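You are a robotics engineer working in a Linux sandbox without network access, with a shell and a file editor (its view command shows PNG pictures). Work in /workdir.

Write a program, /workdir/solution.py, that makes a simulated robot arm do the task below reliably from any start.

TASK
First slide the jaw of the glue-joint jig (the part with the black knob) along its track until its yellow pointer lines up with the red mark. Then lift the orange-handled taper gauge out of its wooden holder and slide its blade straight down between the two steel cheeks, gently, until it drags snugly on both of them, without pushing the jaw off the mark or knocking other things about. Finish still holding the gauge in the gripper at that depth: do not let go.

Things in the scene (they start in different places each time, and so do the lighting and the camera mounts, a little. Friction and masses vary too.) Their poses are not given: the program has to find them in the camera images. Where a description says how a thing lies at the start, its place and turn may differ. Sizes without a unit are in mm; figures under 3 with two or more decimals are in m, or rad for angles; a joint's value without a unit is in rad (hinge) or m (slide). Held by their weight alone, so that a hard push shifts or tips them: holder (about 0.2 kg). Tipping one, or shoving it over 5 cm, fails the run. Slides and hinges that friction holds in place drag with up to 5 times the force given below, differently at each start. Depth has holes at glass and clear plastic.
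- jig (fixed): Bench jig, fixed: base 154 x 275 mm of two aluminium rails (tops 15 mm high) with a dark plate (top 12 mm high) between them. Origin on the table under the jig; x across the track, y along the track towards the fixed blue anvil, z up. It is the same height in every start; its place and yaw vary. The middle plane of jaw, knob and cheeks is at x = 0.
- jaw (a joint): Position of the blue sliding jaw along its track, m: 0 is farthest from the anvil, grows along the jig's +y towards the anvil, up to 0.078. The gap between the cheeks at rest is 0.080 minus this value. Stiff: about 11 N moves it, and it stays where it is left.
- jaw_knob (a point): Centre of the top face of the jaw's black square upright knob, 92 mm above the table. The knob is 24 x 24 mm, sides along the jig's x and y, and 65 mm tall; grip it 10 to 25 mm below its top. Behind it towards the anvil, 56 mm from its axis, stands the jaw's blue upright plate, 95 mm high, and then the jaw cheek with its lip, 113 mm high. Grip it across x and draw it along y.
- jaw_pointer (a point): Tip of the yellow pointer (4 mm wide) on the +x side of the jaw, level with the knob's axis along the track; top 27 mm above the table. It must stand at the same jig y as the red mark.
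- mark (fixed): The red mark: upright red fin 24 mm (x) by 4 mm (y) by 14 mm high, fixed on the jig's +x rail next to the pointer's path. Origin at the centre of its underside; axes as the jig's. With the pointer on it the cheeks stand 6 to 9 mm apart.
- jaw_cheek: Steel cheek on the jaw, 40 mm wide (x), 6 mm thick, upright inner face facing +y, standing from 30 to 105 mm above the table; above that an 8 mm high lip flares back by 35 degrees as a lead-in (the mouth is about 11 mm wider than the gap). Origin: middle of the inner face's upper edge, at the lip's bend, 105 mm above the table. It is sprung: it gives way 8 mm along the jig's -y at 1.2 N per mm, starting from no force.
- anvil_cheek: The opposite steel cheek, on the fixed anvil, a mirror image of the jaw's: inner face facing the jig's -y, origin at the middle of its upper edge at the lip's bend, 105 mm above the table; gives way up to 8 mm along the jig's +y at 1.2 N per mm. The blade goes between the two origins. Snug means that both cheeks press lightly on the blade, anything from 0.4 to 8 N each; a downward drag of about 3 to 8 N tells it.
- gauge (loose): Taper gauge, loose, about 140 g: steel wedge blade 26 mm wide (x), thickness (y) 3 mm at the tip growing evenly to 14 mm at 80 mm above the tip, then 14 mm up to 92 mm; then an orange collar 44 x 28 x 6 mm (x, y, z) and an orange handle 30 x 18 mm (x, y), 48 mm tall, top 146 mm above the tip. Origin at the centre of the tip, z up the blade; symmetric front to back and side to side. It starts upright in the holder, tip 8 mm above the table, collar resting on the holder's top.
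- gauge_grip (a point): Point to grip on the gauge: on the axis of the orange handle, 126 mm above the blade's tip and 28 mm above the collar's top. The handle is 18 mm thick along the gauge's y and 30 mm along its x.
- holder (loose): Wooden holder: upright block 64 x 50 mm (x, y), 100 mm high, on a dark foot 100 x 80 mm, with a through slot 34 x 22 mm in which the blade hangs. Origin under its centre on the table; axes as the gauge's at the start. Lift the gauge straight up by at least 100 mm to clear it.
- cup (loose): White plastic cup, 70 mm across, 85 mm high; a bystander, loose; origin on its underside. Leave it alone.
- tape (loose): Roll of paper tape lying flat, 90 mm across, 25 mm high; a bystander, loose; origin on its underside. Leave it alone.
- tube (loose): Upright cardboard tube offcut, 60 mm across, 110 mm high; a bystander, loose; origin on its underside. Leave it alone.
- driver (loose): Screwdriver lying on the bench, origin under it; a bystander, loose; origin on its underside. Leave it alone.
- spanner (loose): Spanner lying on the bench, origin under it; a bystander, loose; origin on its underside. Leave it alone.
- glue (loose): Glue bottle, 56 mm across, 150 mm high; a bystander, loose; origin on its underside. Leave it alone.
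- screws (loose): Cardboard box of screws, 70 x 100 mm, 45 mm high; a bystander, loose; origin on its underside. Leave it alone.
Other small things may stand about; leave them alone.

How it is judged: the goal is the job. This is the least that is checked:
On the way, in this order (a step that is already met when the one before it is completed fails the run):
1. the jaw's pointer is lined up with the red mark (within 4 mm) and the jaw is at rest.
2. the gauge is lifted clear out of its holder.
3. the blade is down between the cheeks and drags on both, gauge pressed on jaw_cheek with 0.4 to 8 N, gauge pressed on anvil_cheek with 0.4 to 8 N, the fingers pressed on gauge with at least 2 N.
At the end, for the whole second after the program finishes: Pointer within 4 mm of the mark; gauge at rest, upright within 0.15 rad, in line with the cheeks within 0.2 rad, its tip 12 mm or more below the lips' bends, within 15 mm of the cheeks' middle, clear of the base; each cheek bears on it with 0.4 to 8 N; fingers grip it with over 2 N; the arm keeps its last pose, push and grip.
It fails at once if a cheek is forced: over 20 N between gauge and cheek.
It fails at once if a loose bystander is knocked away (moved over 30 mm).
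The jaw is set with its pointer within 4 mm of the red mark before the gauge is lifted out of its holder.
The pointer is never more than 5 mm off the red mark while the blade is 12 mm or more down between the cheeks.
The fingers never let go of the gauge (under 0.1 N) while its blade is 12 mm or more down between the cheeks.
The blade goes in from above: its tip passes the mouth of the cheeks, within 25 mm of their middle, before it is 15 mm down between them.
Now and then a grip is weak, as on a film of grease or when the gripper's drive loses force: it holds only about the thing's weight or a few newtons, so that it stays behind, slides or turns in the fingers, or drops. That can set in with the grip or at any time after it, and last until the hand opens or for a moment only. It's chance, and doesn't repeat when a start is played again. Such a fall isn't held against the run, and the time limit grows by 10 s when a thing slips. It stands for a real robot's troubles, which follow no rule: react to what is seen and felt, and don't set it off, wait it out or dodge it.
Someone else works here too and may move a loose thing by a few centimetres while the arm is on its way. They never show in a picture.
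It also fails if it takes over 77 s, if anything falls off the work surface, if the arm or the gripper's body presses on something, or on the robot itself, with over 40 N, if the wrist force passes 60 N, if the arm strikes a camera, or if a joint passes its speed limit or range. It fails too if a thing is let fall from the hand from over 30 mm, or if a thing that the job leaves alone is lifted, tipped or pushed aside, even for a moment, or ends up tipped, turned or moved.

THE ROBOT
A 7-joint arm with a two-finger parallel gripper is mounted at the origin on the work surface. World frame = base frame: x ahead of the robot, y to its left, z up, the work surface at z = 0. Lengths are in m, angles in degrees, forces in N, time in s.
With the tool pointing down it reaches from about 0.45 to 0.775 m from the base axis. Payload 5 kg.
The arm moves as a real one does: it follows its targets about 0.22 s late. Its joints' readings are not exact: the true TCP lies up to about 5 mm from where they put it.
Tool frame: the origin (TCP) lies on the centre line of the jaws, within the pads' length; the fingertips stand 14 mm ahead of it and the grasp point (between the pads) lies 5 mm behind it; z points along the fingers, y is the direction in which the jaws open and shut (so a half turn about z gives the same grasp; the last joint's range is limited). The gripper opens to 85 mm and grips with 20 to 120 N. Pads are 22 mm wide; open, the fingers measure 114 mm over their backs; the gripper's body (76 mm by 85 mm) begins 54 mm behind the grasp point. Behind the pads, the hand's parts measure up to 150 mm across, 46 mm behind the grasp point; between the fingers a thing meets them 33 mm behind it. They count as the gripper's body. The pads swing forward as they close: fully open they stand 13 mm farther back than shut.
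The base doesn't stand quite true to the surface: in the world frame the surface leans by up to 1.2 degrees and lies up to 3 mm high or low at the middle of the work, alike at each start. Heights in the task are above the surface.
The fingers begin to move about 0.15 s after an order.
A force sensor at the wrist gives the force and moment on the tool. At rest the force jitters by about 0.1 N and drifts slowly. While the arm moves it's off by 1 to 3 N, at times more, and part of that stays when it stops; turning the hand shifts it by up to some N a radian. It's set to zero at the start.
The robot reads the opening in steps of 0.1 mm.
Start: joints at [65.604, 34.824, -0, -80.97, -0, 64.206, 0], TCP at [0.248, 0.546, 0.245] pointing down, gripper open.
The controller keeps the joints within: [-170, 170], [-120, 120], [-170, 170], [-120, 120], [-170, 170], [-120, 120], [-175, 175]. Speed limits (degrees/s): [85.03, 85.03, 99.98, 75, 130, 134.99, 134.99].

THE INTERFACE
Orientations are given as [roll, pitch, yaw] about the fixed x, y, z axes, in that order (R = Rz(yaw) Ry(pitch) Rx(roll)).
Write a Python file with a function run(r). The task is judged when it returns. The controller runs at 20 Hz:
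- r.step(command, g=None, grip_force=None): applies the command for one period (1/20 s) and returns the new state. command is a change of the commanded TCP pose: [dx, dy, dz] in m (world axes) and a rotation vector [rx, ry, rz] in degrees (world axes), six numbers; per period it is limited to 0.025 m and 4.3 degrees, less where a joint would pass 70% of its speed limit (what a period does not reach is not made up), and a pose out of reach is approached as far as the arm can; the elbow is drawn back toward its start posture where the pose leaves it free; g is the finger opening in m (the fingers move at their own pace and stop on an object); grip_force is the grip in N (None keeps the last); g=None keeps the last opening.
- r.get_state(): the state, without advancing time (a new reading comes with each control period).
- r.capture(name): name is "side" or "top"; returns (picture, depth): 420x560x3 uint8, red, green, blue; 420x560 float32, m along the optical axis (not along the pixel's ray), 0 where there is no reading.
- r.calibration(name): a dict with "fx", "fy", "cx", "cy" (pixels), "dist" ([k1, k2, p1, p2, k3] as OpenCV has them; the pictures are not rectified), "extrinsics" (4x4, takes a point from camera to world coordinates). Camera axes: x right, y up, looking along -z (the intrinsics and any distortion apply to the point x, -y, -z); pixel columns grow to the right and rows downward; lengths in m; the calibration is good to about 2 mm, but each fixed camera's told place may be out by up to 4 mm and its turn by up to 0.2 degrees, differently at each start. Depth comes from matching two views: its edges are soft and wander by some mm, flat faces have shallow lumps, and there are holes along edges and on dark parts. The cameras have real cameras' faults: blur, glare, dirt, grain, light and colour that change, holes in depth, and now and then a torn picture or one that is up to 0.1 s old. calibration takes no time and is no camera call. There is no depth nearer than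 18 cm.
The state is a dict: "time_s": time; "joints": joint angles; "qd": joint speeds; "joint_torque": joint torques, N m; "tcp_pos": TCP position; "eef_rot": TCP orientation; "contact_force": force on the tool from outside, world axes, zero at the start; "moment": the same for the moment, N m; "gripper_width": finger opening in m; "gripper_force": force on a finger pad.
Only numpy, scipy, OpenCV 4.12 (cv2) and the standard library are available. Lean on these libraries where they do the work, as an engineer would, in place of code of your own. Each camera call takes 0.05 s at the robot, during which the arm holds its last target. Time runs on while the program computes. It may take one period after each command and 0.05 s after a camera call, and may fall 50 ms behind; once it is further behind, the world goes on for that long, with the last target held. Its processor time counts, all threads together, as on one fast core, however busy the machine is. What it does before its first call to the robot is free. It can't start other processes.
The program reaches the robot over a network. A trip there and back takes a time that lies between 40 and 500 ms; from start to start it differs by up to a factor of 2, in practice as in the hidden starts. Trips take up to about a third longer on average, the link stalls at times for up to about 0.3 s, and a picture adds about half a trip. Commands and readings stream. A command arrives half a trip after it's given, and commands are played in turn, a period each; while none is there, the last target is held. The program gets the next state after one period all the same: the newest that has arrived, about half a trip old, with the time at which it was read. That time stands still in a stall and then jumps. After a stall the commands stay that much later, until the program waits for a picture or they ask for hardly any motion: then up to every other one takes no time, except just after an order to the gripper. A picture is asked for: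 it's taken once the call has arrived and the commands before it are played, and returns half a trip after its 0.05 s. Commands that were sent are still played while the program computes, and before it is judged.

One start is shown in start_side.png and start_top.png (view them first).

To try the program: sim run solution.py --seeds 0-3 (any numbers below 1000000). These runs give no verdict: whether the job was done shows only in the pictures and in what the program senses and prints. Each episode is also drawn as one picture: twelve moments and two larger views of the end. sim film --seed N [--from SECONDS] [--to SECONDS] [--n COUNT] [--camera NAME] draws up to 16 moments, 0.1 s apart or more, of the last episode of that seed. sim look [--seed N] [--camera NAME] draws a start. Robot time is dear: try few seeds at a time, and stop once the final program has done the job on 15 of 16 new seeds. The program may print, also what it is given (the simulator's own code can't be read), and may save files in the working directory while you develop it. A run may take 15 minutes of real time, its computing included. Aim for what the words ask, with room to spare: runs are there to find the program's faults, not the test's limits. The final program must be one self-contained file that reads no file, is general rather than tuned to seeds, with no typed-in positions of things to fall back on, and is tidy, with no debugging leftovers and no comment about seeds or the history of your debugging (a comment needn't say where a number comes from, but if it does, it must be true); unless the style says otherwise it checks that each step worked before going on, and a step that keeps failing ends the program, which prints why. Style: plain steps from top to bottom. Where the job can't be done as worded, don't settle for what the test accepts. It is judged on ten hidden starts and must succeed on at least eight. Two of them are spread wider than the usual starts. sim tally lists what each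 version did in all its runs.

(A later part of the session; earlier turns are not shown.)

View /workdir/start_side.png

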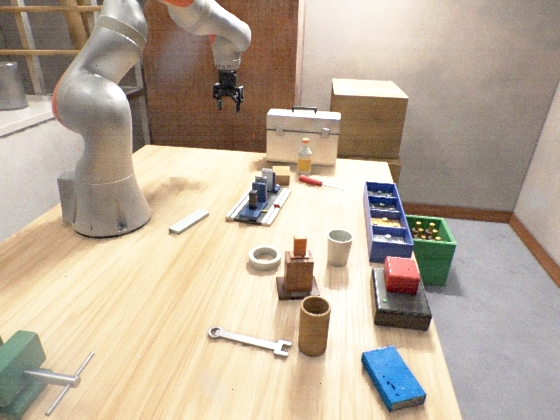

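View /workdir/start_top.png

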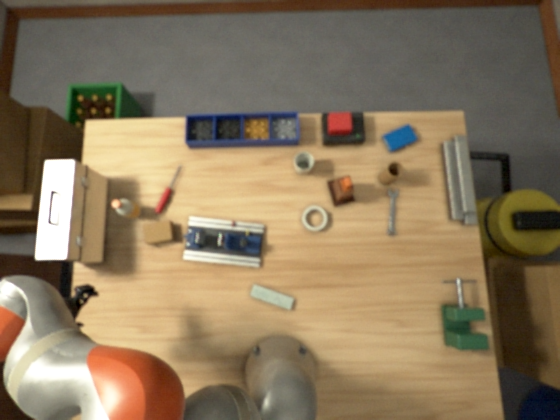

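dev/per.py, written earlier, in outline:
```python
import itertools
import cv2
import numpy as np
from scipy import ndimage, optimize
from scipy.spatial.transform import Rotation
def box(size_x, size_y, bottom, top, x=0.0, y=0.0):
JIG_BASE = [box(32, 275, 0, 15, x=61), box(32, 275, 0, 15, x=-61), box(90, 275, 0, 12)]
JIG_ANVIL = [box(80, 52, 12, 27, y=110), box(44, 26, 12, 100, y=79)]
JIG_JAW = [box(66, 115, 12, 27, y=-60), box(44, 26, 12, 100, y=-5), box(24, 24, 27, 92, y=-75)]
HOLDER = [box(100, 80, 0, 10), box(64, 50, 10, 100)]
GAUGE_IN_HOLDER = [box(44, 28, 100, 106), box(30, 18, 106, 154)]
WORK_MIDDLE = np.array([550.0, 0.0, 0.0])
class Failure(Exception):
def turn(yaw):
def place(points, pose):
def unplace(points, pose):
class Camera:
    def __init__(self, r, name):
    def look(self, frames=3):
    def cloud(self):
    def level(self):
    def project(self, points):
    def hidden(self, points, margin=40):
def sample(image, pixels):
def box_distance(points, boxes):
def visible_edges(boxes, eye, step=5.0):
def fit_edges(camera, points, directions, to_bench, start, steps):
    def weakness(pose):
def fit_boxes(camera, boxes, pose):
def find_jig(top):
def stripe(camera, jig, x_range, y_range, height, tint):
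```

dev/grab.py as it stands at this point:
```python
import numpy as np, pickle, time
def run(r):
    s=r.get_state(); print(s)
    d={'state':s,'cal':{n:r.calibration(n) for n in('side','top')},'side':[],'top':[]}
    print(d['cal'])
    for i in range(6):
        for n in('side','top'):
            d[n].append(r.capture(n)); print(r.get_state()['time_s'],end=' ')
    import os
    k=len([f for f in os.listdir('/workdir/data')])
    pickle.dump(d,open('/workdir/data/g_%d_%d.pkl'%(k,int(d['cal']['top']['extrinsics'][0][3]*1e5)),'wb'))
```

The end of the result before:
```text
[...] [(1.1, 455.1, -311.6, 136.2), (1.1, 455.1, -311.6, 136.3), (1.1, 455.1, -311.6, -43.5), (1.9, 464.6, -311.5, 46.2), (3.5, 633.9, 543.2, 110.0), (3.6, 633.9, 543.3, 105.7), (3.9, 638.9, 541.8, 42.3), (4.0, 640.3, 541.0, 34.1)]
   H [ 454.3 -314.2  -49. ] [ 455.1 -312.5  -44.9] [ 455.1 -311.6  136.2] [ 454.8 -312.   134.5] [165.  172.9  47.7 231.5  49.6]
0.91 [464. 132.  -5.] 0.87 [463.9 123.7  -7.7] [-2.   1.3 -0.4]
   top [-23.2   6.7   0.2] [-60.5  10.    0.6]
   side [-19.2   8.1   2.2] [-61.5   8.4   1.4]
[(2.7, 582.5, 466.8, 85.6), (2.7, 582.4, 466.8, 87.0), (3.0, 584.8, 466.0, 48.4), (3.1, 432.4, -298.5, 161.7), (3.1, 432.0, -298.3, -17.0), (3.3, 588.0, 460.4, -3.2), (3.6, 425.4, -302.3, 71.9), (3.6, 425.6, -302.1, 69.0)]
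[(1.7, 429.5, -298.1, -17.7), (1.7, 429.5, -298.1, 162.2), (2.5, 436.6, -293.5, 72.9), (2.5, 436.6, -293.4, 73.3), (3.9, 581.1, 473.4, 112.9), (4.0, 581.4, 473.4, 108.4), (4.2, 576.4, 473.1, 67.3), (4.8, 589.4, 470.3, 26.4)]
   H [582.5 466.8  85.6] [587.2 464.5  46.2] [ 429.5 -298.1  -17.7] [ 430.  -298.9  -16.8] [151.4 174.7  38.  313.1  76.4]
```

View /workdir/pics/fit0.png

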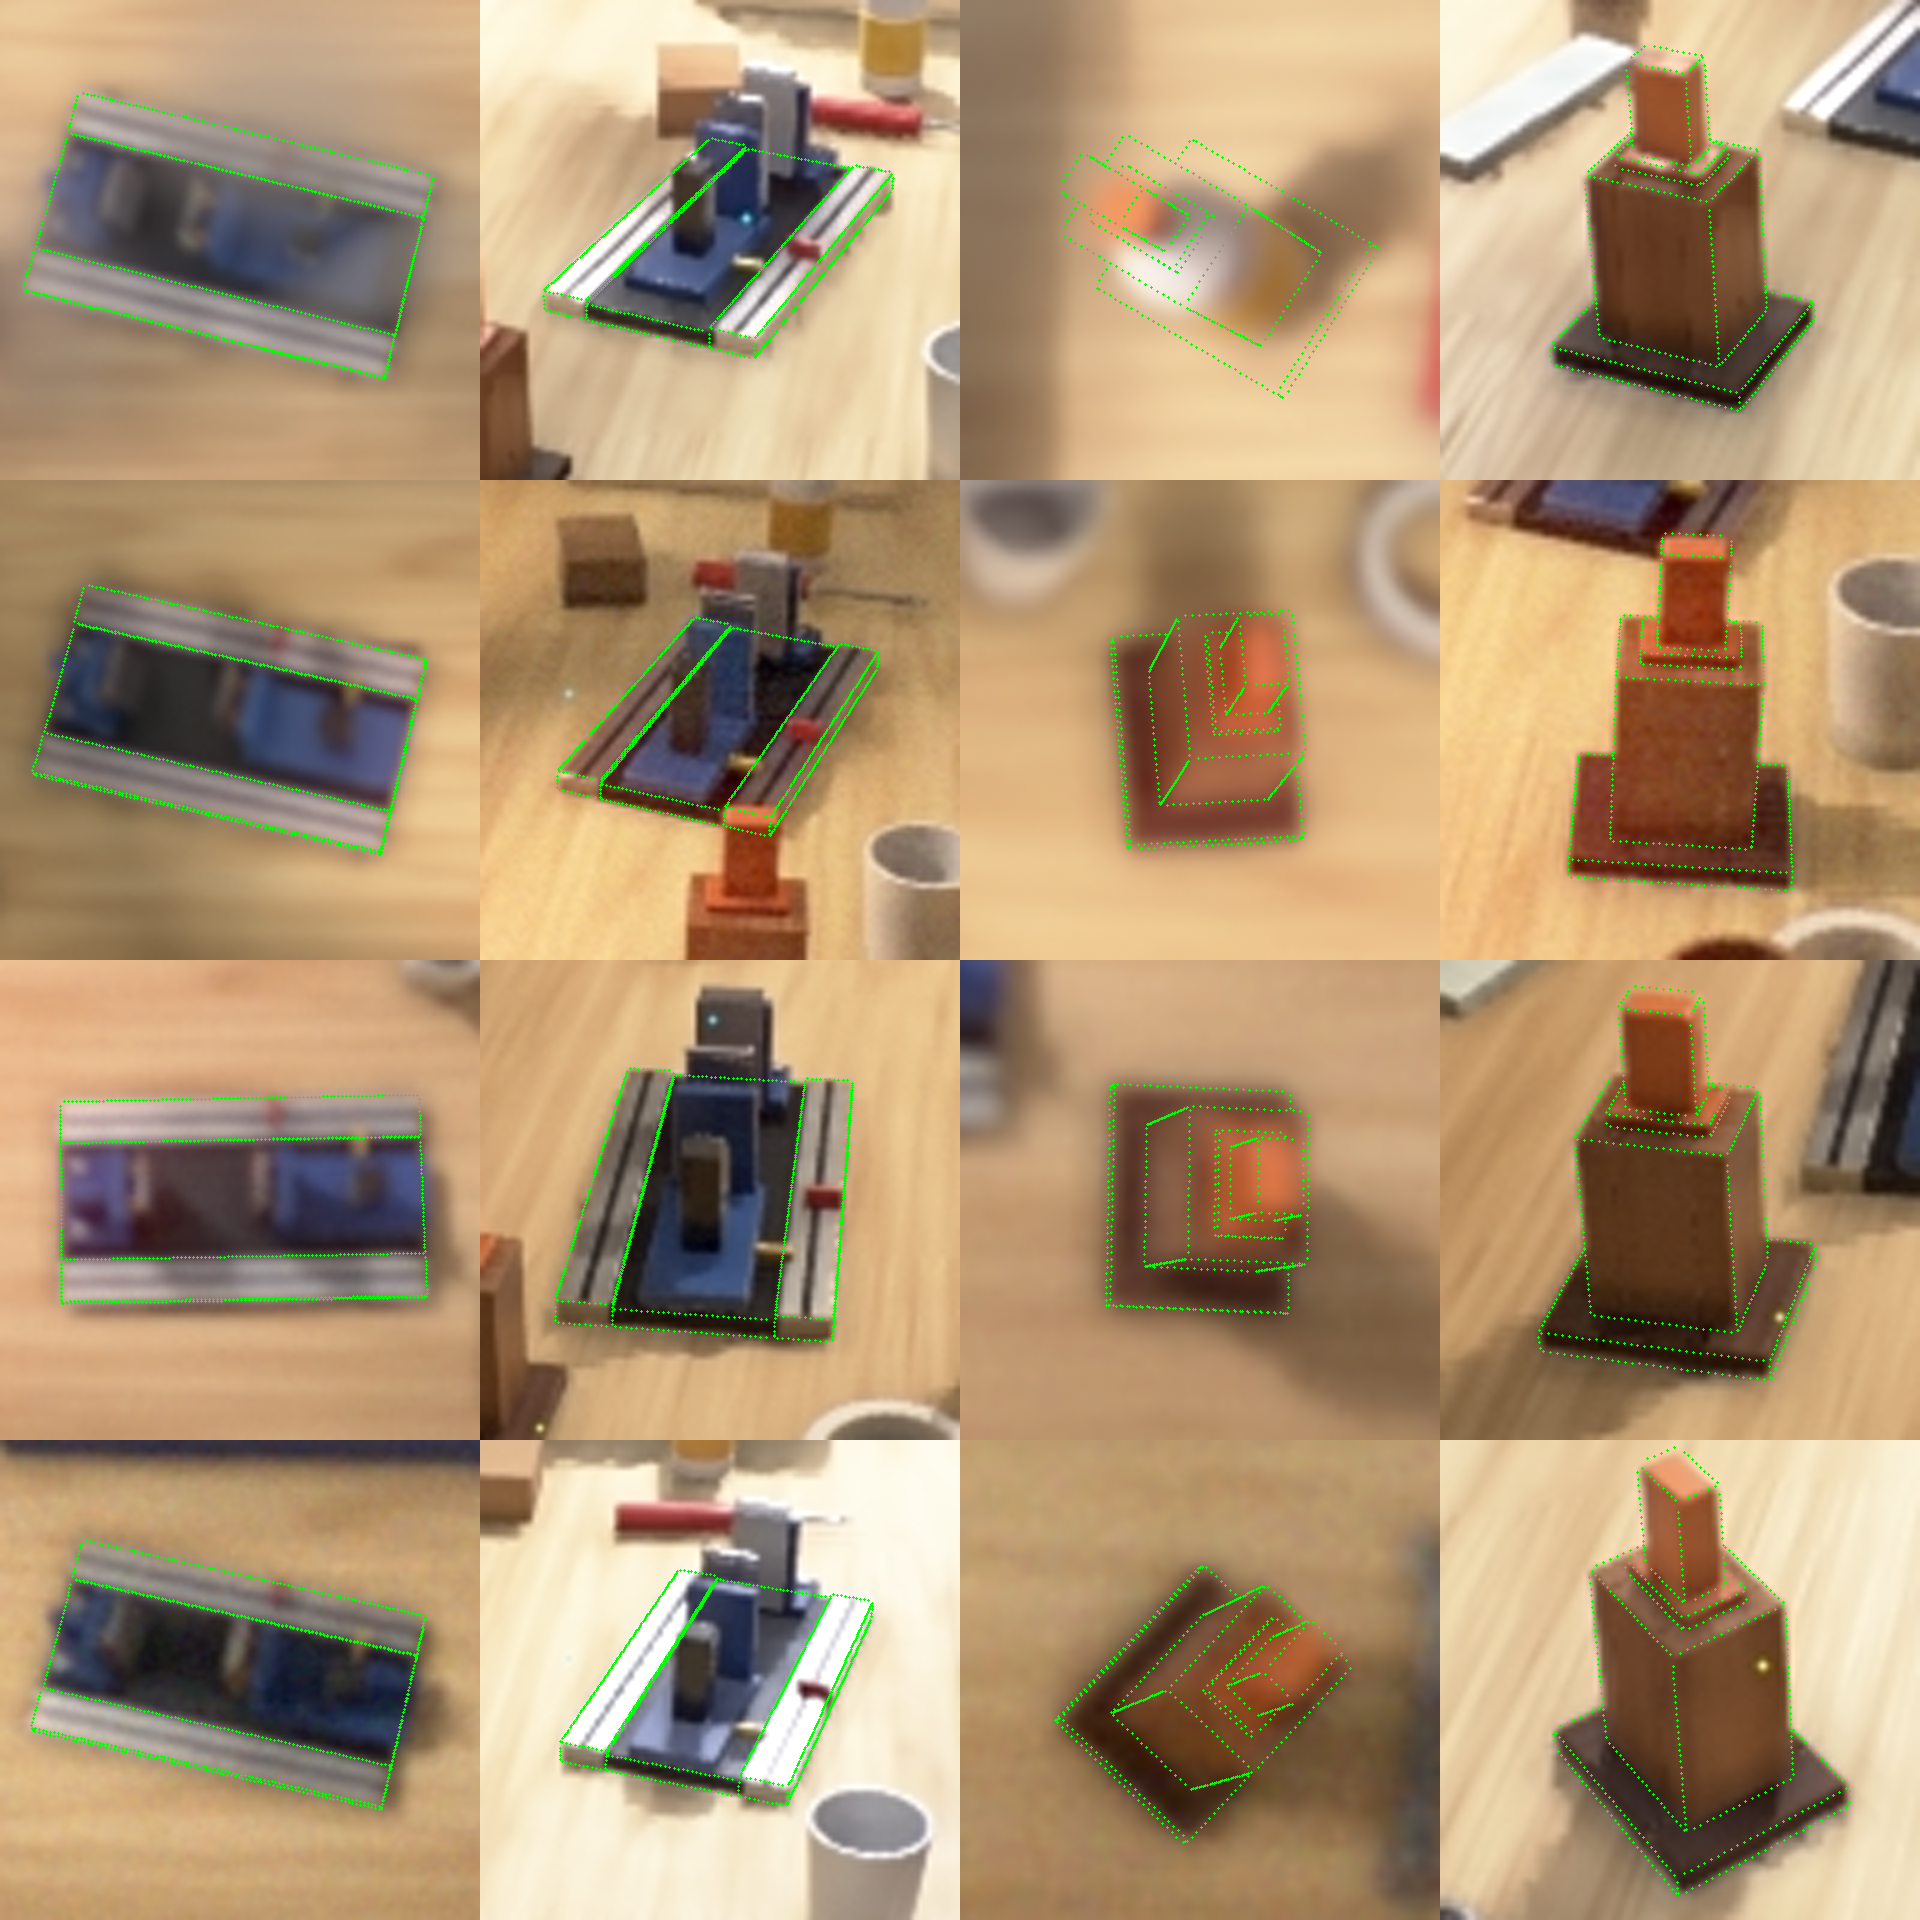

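```bash
cd /workdir; python3 - <<'E'
s=open('dev/per.py').read()
import re
s='\n'.join(l for l in s.split('\n') if not l.strip().startswith('print('))
open('dev/per.py','w').write(s)
E
cat > dev/arm0.py <<'E'

import pickle
LOG=[];SNAP={}
class Arm:
    def __init__(self, r, lean):
        self.r,self.lean=r,lean
        self.read(r.get_state())
        self.goal=self.position.copy()
        self.attitude=lean.inv()*Rotation.from_euler('xyz',self.state['eef_rot'],degrees=True)
        self.yaw=self.state['eef_rot'][2]
        self.tag=''
    def read(self,state):
        self.state=state
        self.position=self.lean.inv().apply(state['tcp_pos']*1000-WORK_MIDDLE)+WORK_MIDDLE
        self.force=self.lean.inv().apply(state['contact_force'])
    def step(self,goal=None,attitude=None,**grip):
        goal=self.goal if goal is None else np.array(goal,float)
        attitude=self.attitude if attitude is None else attitude
        shift=self.lean.apply(goal-self.goal)/1000
        spin=self.lean.apply((attitude*self.attitude.inv()).as_rotvec(degrees=True))
        self.goal,self.attitude=goal,attitude
        self.read(self.r.step(np.r_[shift,spin],**grip))
        LOG.append(dict(self.state,goal=self.goal,pos=self.position,f=self.force,tag=self.tag))
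    def wait(self,t,**grip):
        for _ in range(round(t*20)): self.step(**grip)
    def move(self,goal,yaw=None,speed=250):
        yaw=self.yaw if yaw is None else yaw
        pol=lambda p:np.array([np.hypot(p[0],p[1]),np.arctan2(p[1],p[0]),p[2]])
        a,b=pol(self.goal),pol(goal)
        T=max(.4,np.linalg.norm(goal-self.goal)/speed+.3,abs(yaw-self.yaw)/45)
        n=int(T*20)+1;a0=self.attitude
        d=(Rotation.from_euler('xyz',[180,0,yaw],degrees=True)*a0.inv()).as_rotvec()
        for i in range(1,n+1):
            s=(1-np.cos(np.pi*i/n))/2;q=a+(b-a)*s
            self.step([q[0]*np.cos(q[1]),q[0]*np.sin(q[1]),q[2]],Rotation.from_rotvec(d*s)*a0)
        self.yaw=yaw
def run(r):
    try: go(r)
    finally:
        import os
        pickle.dump((LOG,SNAP),open('/workdir/data/e_%d.pkl'%len([f for f in os.listdir('/workdir/data') if f.startswith('e_')]),'wb'))
def snap(n,c): SNAP[n]={k:v for k,v in c.__dict__.items() if k not in('r','rays')}
def go(r):
    np.set_printoptions(precision=2,suppress=True)
    top,side=Camera(r,'top'),Camera(r,'side')
    top.look();side.look();lean=Rotation.concatenate([top.level(),side.level()]).mean()
    jig=find_jig(top)
    mark=stripe(top,jig,(56,76),(-60,20),22,[1,-1,0])[0];ptr=stripe(top,jig,(35,47),(-125,10),25,[.5,.5,-1])[0]
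    hs=fit_boxes(side,HOLDER+GAUGE_IN_HOLDER,find_holder(side))[0];h=fit_boxes(top,HOLDER+GAUGE_IN_HOLDER,hs)[0]
    a=Arm(r,lean);print(jig,mark,ptr,hs,h,r.get_state()['time_s'])
    J=turn(jig[2]);SNAP['jig']=jig
    a.tag='go';a.step(g=.06);a.move(place([0,ptr,170],jig),jig[2]+90);a.wait(.8)
    a.tag='down';a.move(place([0,ptr,70],jig),speed=100);a.wait(.8)
    a.tag='close';a.wait(1.5,g=0,grip_force=20);f0=a.force*0
    a.tag='centre'
    for i in range(30): a.step(a.goal+J[:,0]*np.clip((a.force@J)[0]*.02,-.3,.3))
    a.tag='hard';a.wait(.8,g=0,grip_force=100)
    a.tag='draw';n=0
    while unplace(a.goal,jig)[1]<mark and np.linalg.norm(a.force)<50:
        n+=1;a.step(a.goal+J[:,1]*min(.6,mark+1e-6-unplace(a.goal,jig)[1],.02*n)+J[:,0]*np.clip((a.force@J)[0]*.01,-.3,.3))
    a.tag='hold';a.wait(1)
    side.look();top.look();snap('s1',side);snap('t1',top)
    a.tag='open';a.wait(1,g=.06)
    a.tag='up';a.move(a.goal+[0,0,160]);yaw=(hs[2]+90)%180-90
    a.tag='go2';a.move(place([0,0,220],h),yaw);a.wait(.8)
    side.look();top.look();snap('s2',side);snap('t2',top)
    print('after',stripe(top,jig,(56,76),(-60,20),22,[1,-1,0]),stripe(top,jig,(35,47),(-125,10),25,[.5,.5,-1]))
    hs2=fit_boxes(side,HOLDER,hs)[0];print(hs2-hs)
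    a.tag='down2';a.move(place([0,0,129],h),speed=100);a.wait(.8)
    side.look();snap('s3',side)
    a.tag='close2';a.wait(1.5,g=0,grip_force=60)
    a.tag='lift';a.move(a.goal+[0,0,135],speed=100);a.wait(.8)
    side.look();snap('s4',side)
    a.tag='go3';a.move(place([0,mark+82+3.7,264],jig),jig[2]);a.wait(1.2)
    side.look();top.look();snap('s5',side);snap('t5',top)
    f0=a.force.copy()
    a.tag='ins'
    while a.goal[2]>121+105-55 and np.linalg.norm(a.force-f0)<9:
        a.step(a.goal+[0,0,-.6])
    a.tag='rest';a.wait(1)
    side.look();snap('s6',side)
    a.tag='wig'
    for v in [.15]*15+[0]*10+[-.15]*30+[0]*10+[.15]*15+[0]*10: a.step(a.goal+J[:,1]*v)
E
cat dev/per.py dev/arm0.py > dev/exp.py; time sim run dev/exp.py --seeds 1-2; ls pics data
```

```text
seed 1: ran (49.14 s, 0.2 s of it while the program computed)
  peaks (forces smoothed over 0.04 s; joint_speed as a share of its limit): {'wrist_N': 36.03, 'joint_speed': 0.4}
  printed:
    [636.42  93.97  12.93] -25.5 -79.0 [ 423.01 -283.84   12.59] [ 421.1  -286.72   11.59] 0.8833
    after (np.float64(-25.0), np.float64(11.43446820395558), np.float64(0.39305819444611517)) (np.float64(-26.5), np.float64(13.663039415268063), np.float64(0.9299579556589339))
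    [-0.13  0.38 -0.09]
seed 2: ran (52.54 s, 0.18 s of it while the program computed)
  peaks (forces smoothed over 0.04 s; joint_speed as a share of its limit): {'wrist_N': 42.89, 'joint_speed': 0.39}
  printed:
    [644.97 142.51 -11.76] -22.0 -93.25 [ 486.56 -354.91  135.4 ] [ 488.84 -355.74  135.52] 1.025
    after (np.float64(-21.75), np.float64(6.882700585754561), np.float64(0.804901532371028)) (np.float64(-23.0), np.float64(11.822687859591694), np.float64(0.9484363122525306))
    [-0.07  0.12  0.28]
seed 1 drawn, picture: /workdir/pics/film_10_1.png
seed 2 drawn, picture: /workdir/pics/film_10_2.png
2 run
data:
e_0.pkl
e_1.pkl
g_0_33077.pkl
g_1_31620.pkl
g_2_33849.pkl
g_3_32524.pkl
g_4_31558.pkl
g_5_35260.pkl
g_6_32456.pkl
g_7_31300.pkl
jp.npy

pics:
all_side.png
all_top.png
film_10_1.png
film_10_2.png
fit0.png
fit4.png
h_d.png
h_side.png
h_top.png
j_d.png
j_side.png
j_top.png
ortho.png

real	1m49.096s
user	0m0.042s
sys	0m0.014s
```

```bash
cd /workdir; cat > dev/plot.py <<'E'
import pickle,sys,cv2,numpy as np
from scipy.spatial.transform import Rotation as Rot
def plot(rows,t,tags,fn,W=1800,H=210):
    im=np.full((H*len(rows),W,3),255,np.uint8);X=lambda x:(60+(x-t[0])/(t[-1]-t[0])*(W-70))
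    for k,(nm,Y) in enumerate(rows):
        Y=np.asarray(Y,float).reshape(len(t),-1);lo,hi=np.nanmin(Y),np.nanmax(Y);hi+=1e-6
        y=lambda v:k*H+H-12-(v-lo)/(hi-lo)*(H-30)
        st=10**np.floor(np.log10((hi-lo)/3));st*=[1,2,5][int((hi-lo)/st>8)+int((hi-lo)/st>16)]
        for g in np.arange(np.ceil(lo/st)*st,hi,st):
            cv2.line(im,(60,int(y(g))),(W,int(y(g))),(225,)*3);cv2.putText(im,'%g'%round(g,4),(2,int(y(g))+4),0,.4,(0,0,0))
        for j in range(Y.shape[1]): cv2.polylines(im,[np.c_[X(t),y(Y[:,j])].astype(np.int32)],False,[(0,0,255),(0,150,0),(255,0,0),(0,0,0)][j%4],1,cv2.LINE_AA)
        cv2.putText(im,nm,(65,k*H+28),0,.55,(120,0,120),2)
    for i in range(len(t)):
        if i==0 or tags[i]!=tags[i-1]:
            cv2.line(im,(int(X(t[i])),0),(int(X(t[i])),im.shape[0]),(170,)*3);cv2.putText(im,'%s %.1f'%(tags[i],t[i]),(int(X(t[i])),10+(i%3)*10),0,.38,(0,0,0))
    cv2.imwrite(fn,im)
def load(f,t0=0,t1=999):
    L,S=pickle.load(open(f,'rb'));L=[l for l in L if t0<=l['time_s']<=t1]
    return {k:np.array([l[k] for l in L]) for k in L[0]},S
if __name__=='__main__':
    D,S=load(sys.argv[1],*map(float,sys.argv[3:]));J=Rot.from_euler('z',S['jig'][2],degrees=True).as_matrix()
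    plot([('force jig',D['f']@J),('force zoom',np.clip(D['f']@J,-7,7)),('moment',np.clip(D['moment']@J,-1.2,1.2)),('goal-pos',np.clip((D['goal']-D['pos'])@J,-5,5)),('z',D['pos'][:,2]),('width/gf',np.c_[D['gripper_width']*1000,D['gripper_force']])],D['time_s'],D['tag'],sys.argv[2])
E
python3 dev/plot.py data/e_0.pkl pics/p0.png;python3 dev/plot.py data/e_1.pkl pics/p1.png
```

View /workdir/pics/p0.png

View /workdir/pics/p1.png

View /workdir/pics/film_10_1.png

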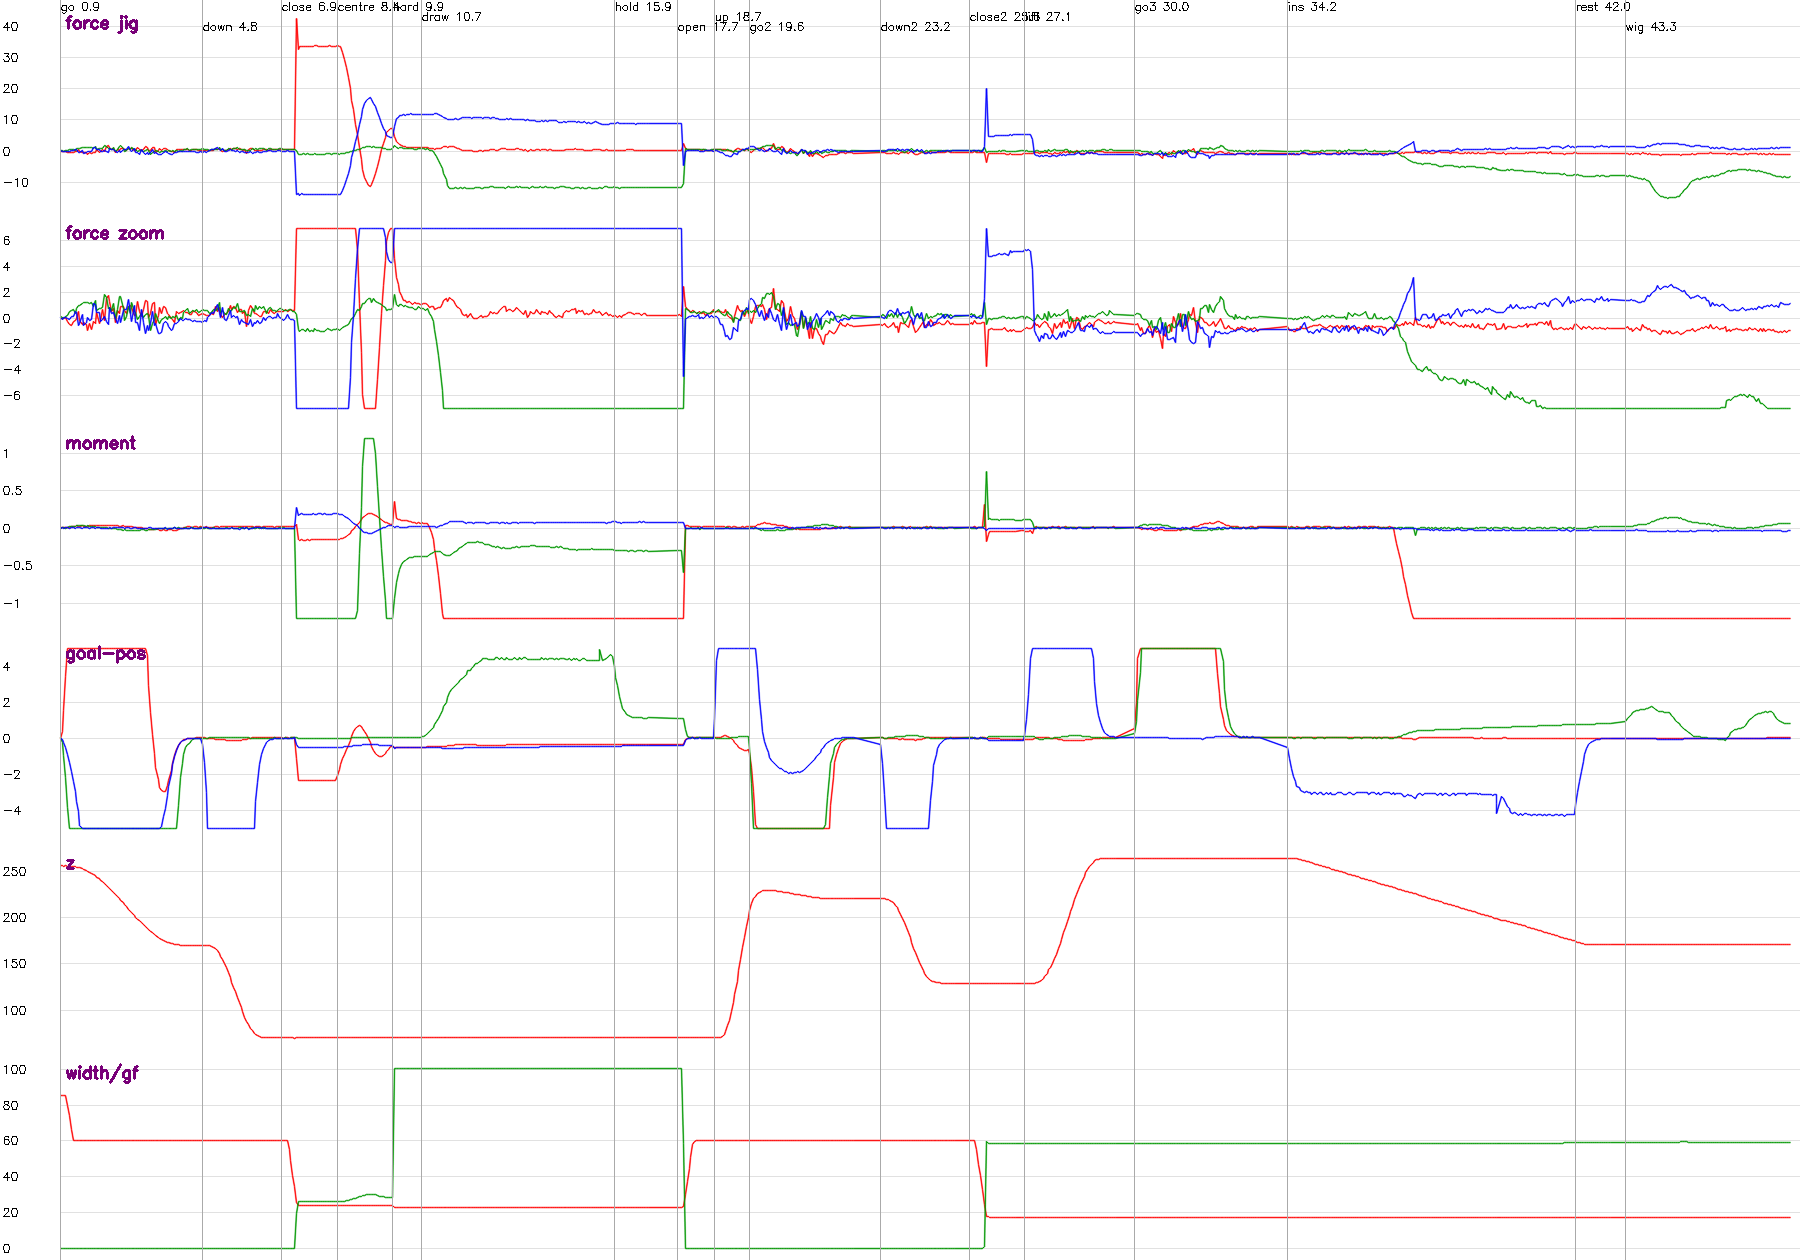

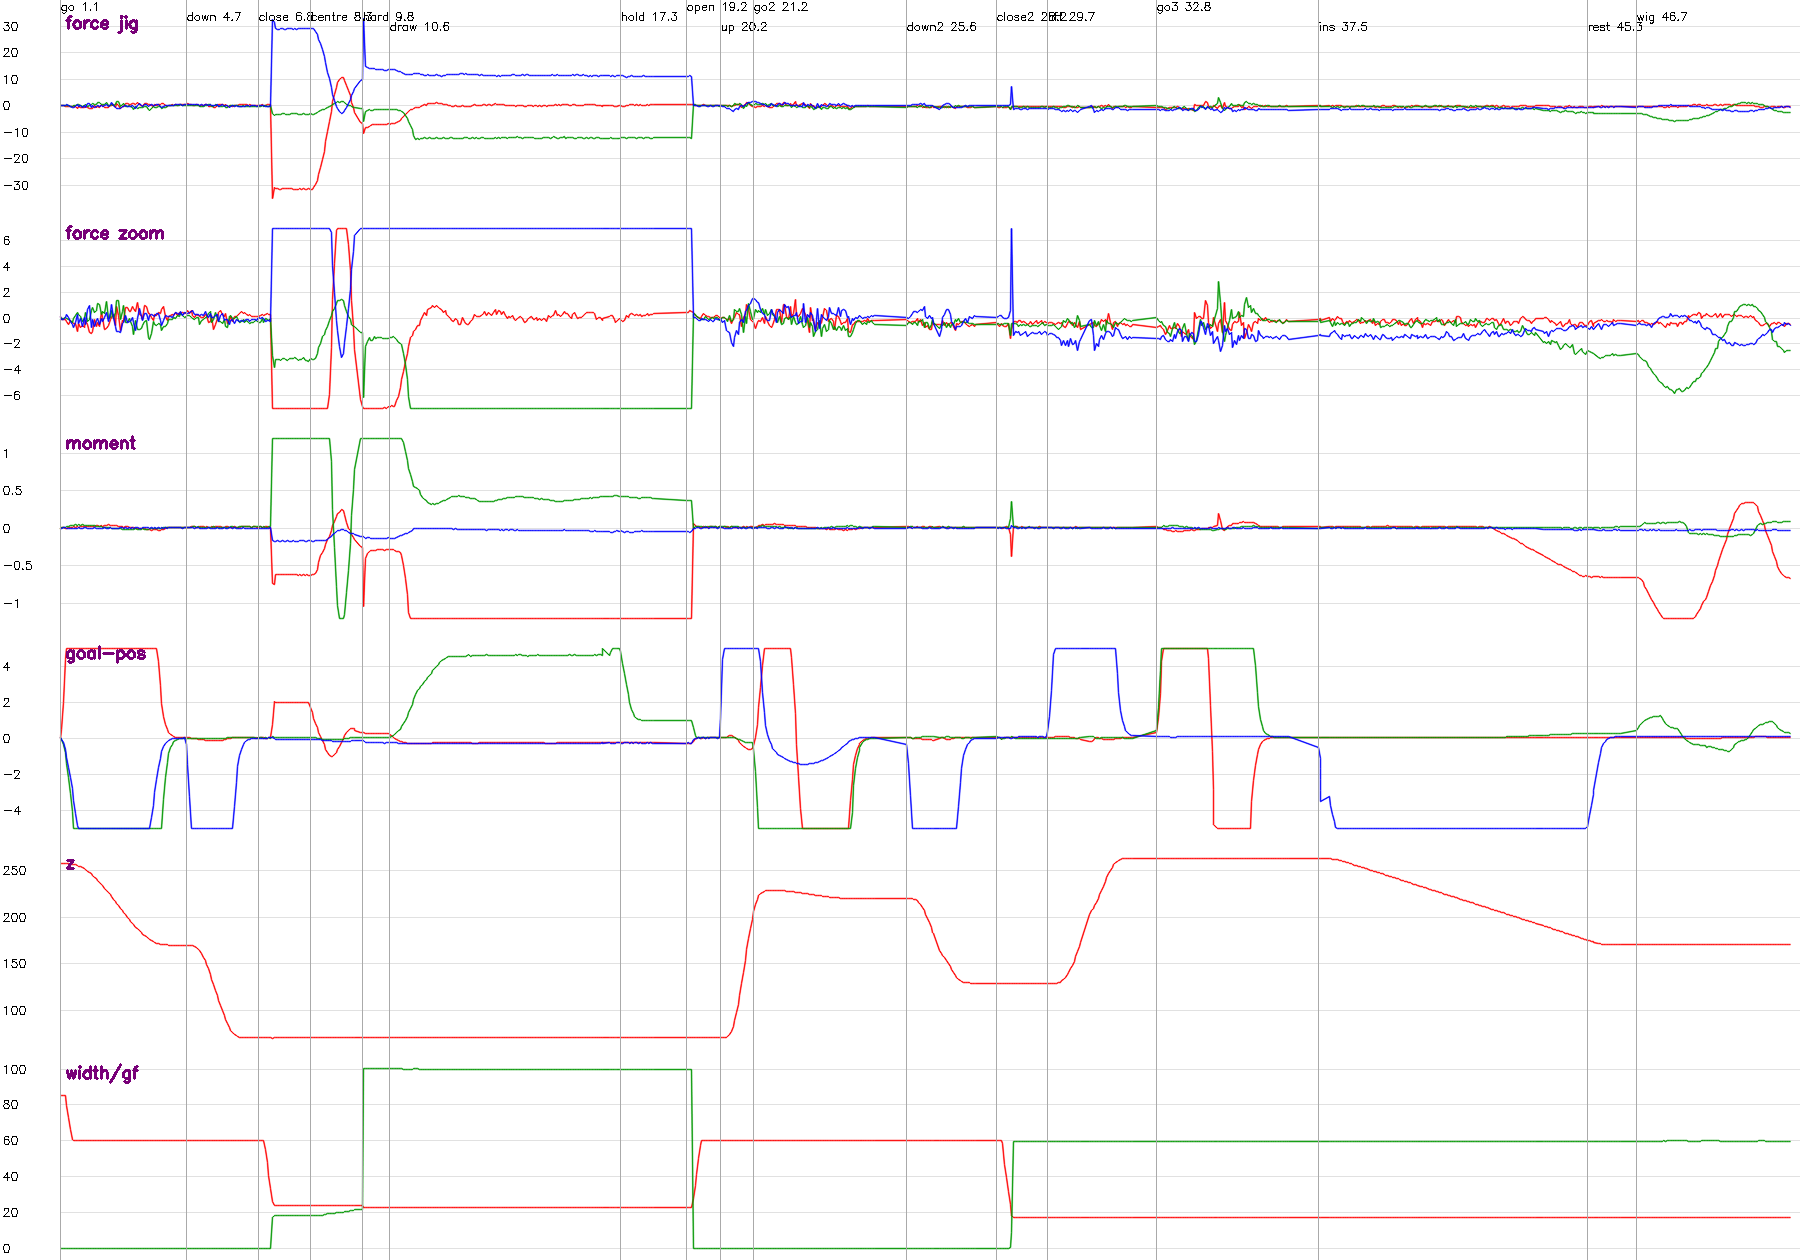

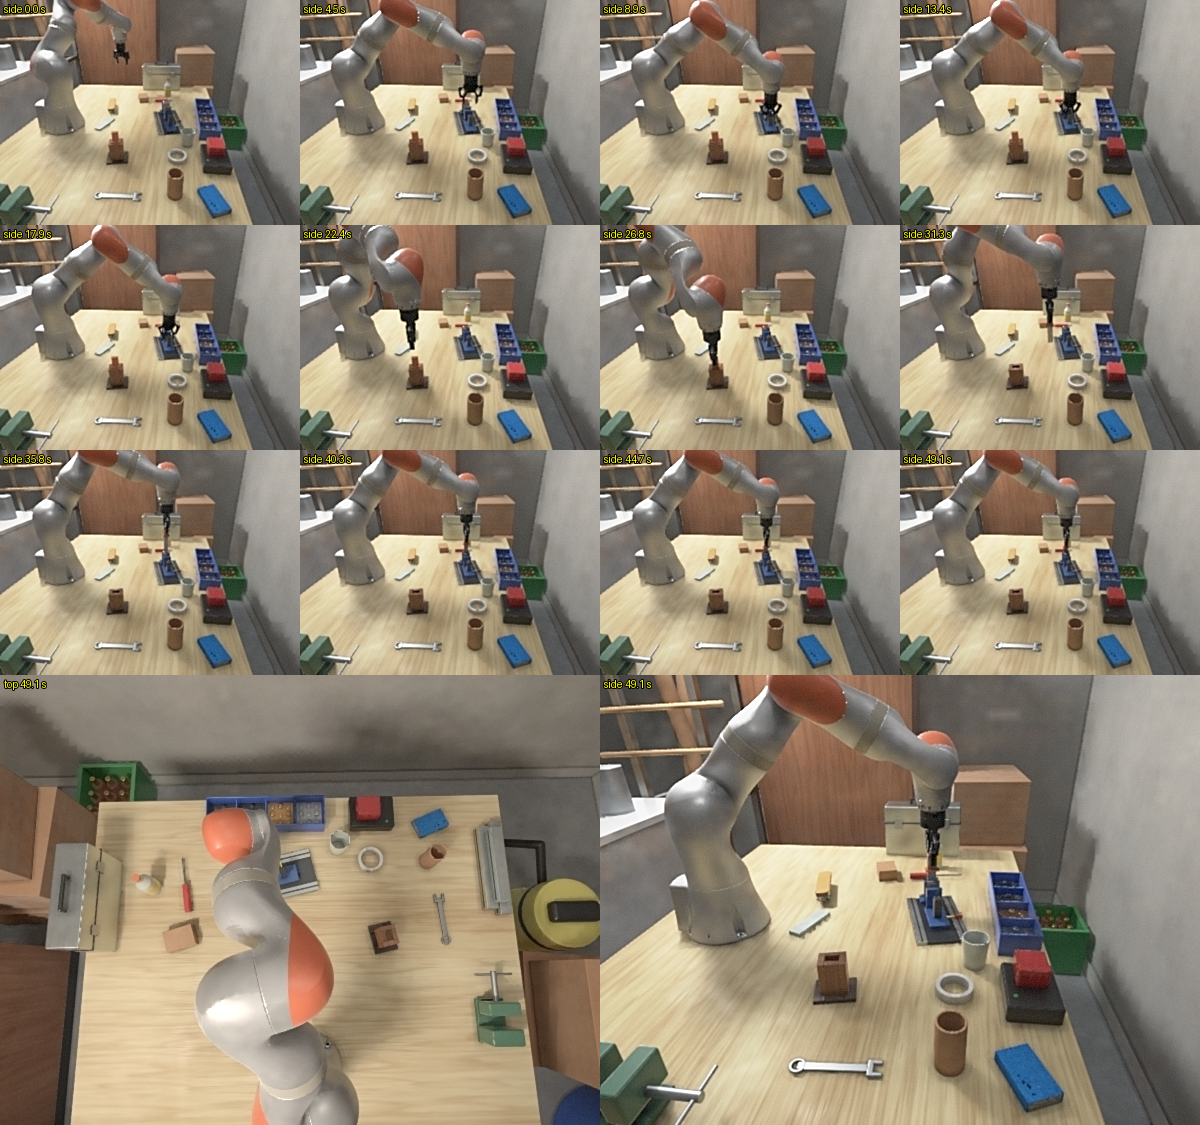

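```bash
cd /workdir; cat > dev/v5.py <<'E'
from plot import *
from per import *
np.set_printoptions(precision=2,suppress=True,linewidth=200)
def cam(d):
    c=Camera.__new__(Camera);c.__dict__.update(d);return c
if __name__=='__main__':
  rows=[]
  for f in('data/e_0.pkl','data/e_1.pkl'):
    D,S=load(f);J=turn(S['jig'][2]);F=D['f']@J;M=D['moment']@J
    k=D['tag']=='hold';print('lever knob',M[k].mean(0),F[k].mean(0),'w',D['gripper_width'][k][-1],D['gripper_width'][-1])
    k=D['tag']=='wig';print('lever blade',np.polyfit(F[k,1],M[k,0],1))
    k=np.where(D['tag']=='ins')[0][:50];print(M[k].mean(0),M[k].std(0)*1000,F[k].std(0))
    k=D['tag']=='wig';print(np.c_[(D['pos']@J)[k,1]-(D['pos']@J)[k,1][0],M[k,0]/.25,F[k,2]][::5].T)
    row=[]
    for n,t in(('s1','hold'),('s3','down2'),('s4','lift'),('s5','go3'),('s6','rest')):
        c=cam(S[n]);p=D['pos'][D['tag']==t][-1];u,v=c.project(p-[0,0,40]).astype(int);w=48
        row.append(cv2.resize(c.picture[v-w:v+w,u-w:u+w,::-1].astype(np.uint8),(384,384),interpolation=cv2.INTER_CUBIC))
    rows.append(np.hstack(row))
  cv2.imwrite('pics/hand.png',np.vstack(rows))
E
python3 dev/v5.py
```

View /workdir/pics/hand.png

```text
lever knob [-2.26 -0.3   0.07] [  0.27 -11.65   8.81] w 0.022748 0.017303
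lever blade [ 0.27 -0.01]
[ 0.01 -0.   -0.  ] [3.42 4.41 3.57] [0.13 0.15 0.18]
[[  0.     0.22   0.83   1.36   1.58   1.61   1.46   1.15   0.55  -0.1   -0.81  -1.47  -1.97  -2.04  -1.83  -1.25  -0.56  -0.08]
 [ -8.73  -9.01  -9.78 -12.62 -15.62 -15.98 -14.86 -10.47  -9.49  -8.69  -7.89  -7.13  -6.52  -6.45  -6.6   -7.32  -8.12  -8.68]
 [  1.36   1.38   1.28   2.07   2.4    2.61   2.14   1.51   1.67   1.38   0.97   0.78   0.55   0.6    0.72   0.93   0.91   1.09]]
lever knob [-2.26  0.41 -0.05] [  0.17 -12.14  11.12] w 0.022869 0.017303
lever blade [0.25 0.06]
[ 0.02  0.01 -0.  ] [4.63 3.11 3.35] [0.16 0.17 0.16]
[[ 0.    0.17  0.73  1.42  1.91  1.99  1.8   1.25  0.55 -0.09 -0.72 -1.36 -1.82 -1.89 -1.72 -1.18 -0.55 -0.09]
 [-2.66 -3.1  -3.98 -4.78 -5.36 -5.47 -5.29 -4.63 -3.8  -2.52 -1.16  0.23  1.22  1.37  1.12 -0.14 -1.51 -2.52]
 [-0.55 -0.52 -0.46  0.13  0.32  0.07 -0.06 -0.46 -0.9  -1.3  -1.73 -2.14 -2.14 -2.09 -1.65 -1.27 -0.83 -0.55]]
```

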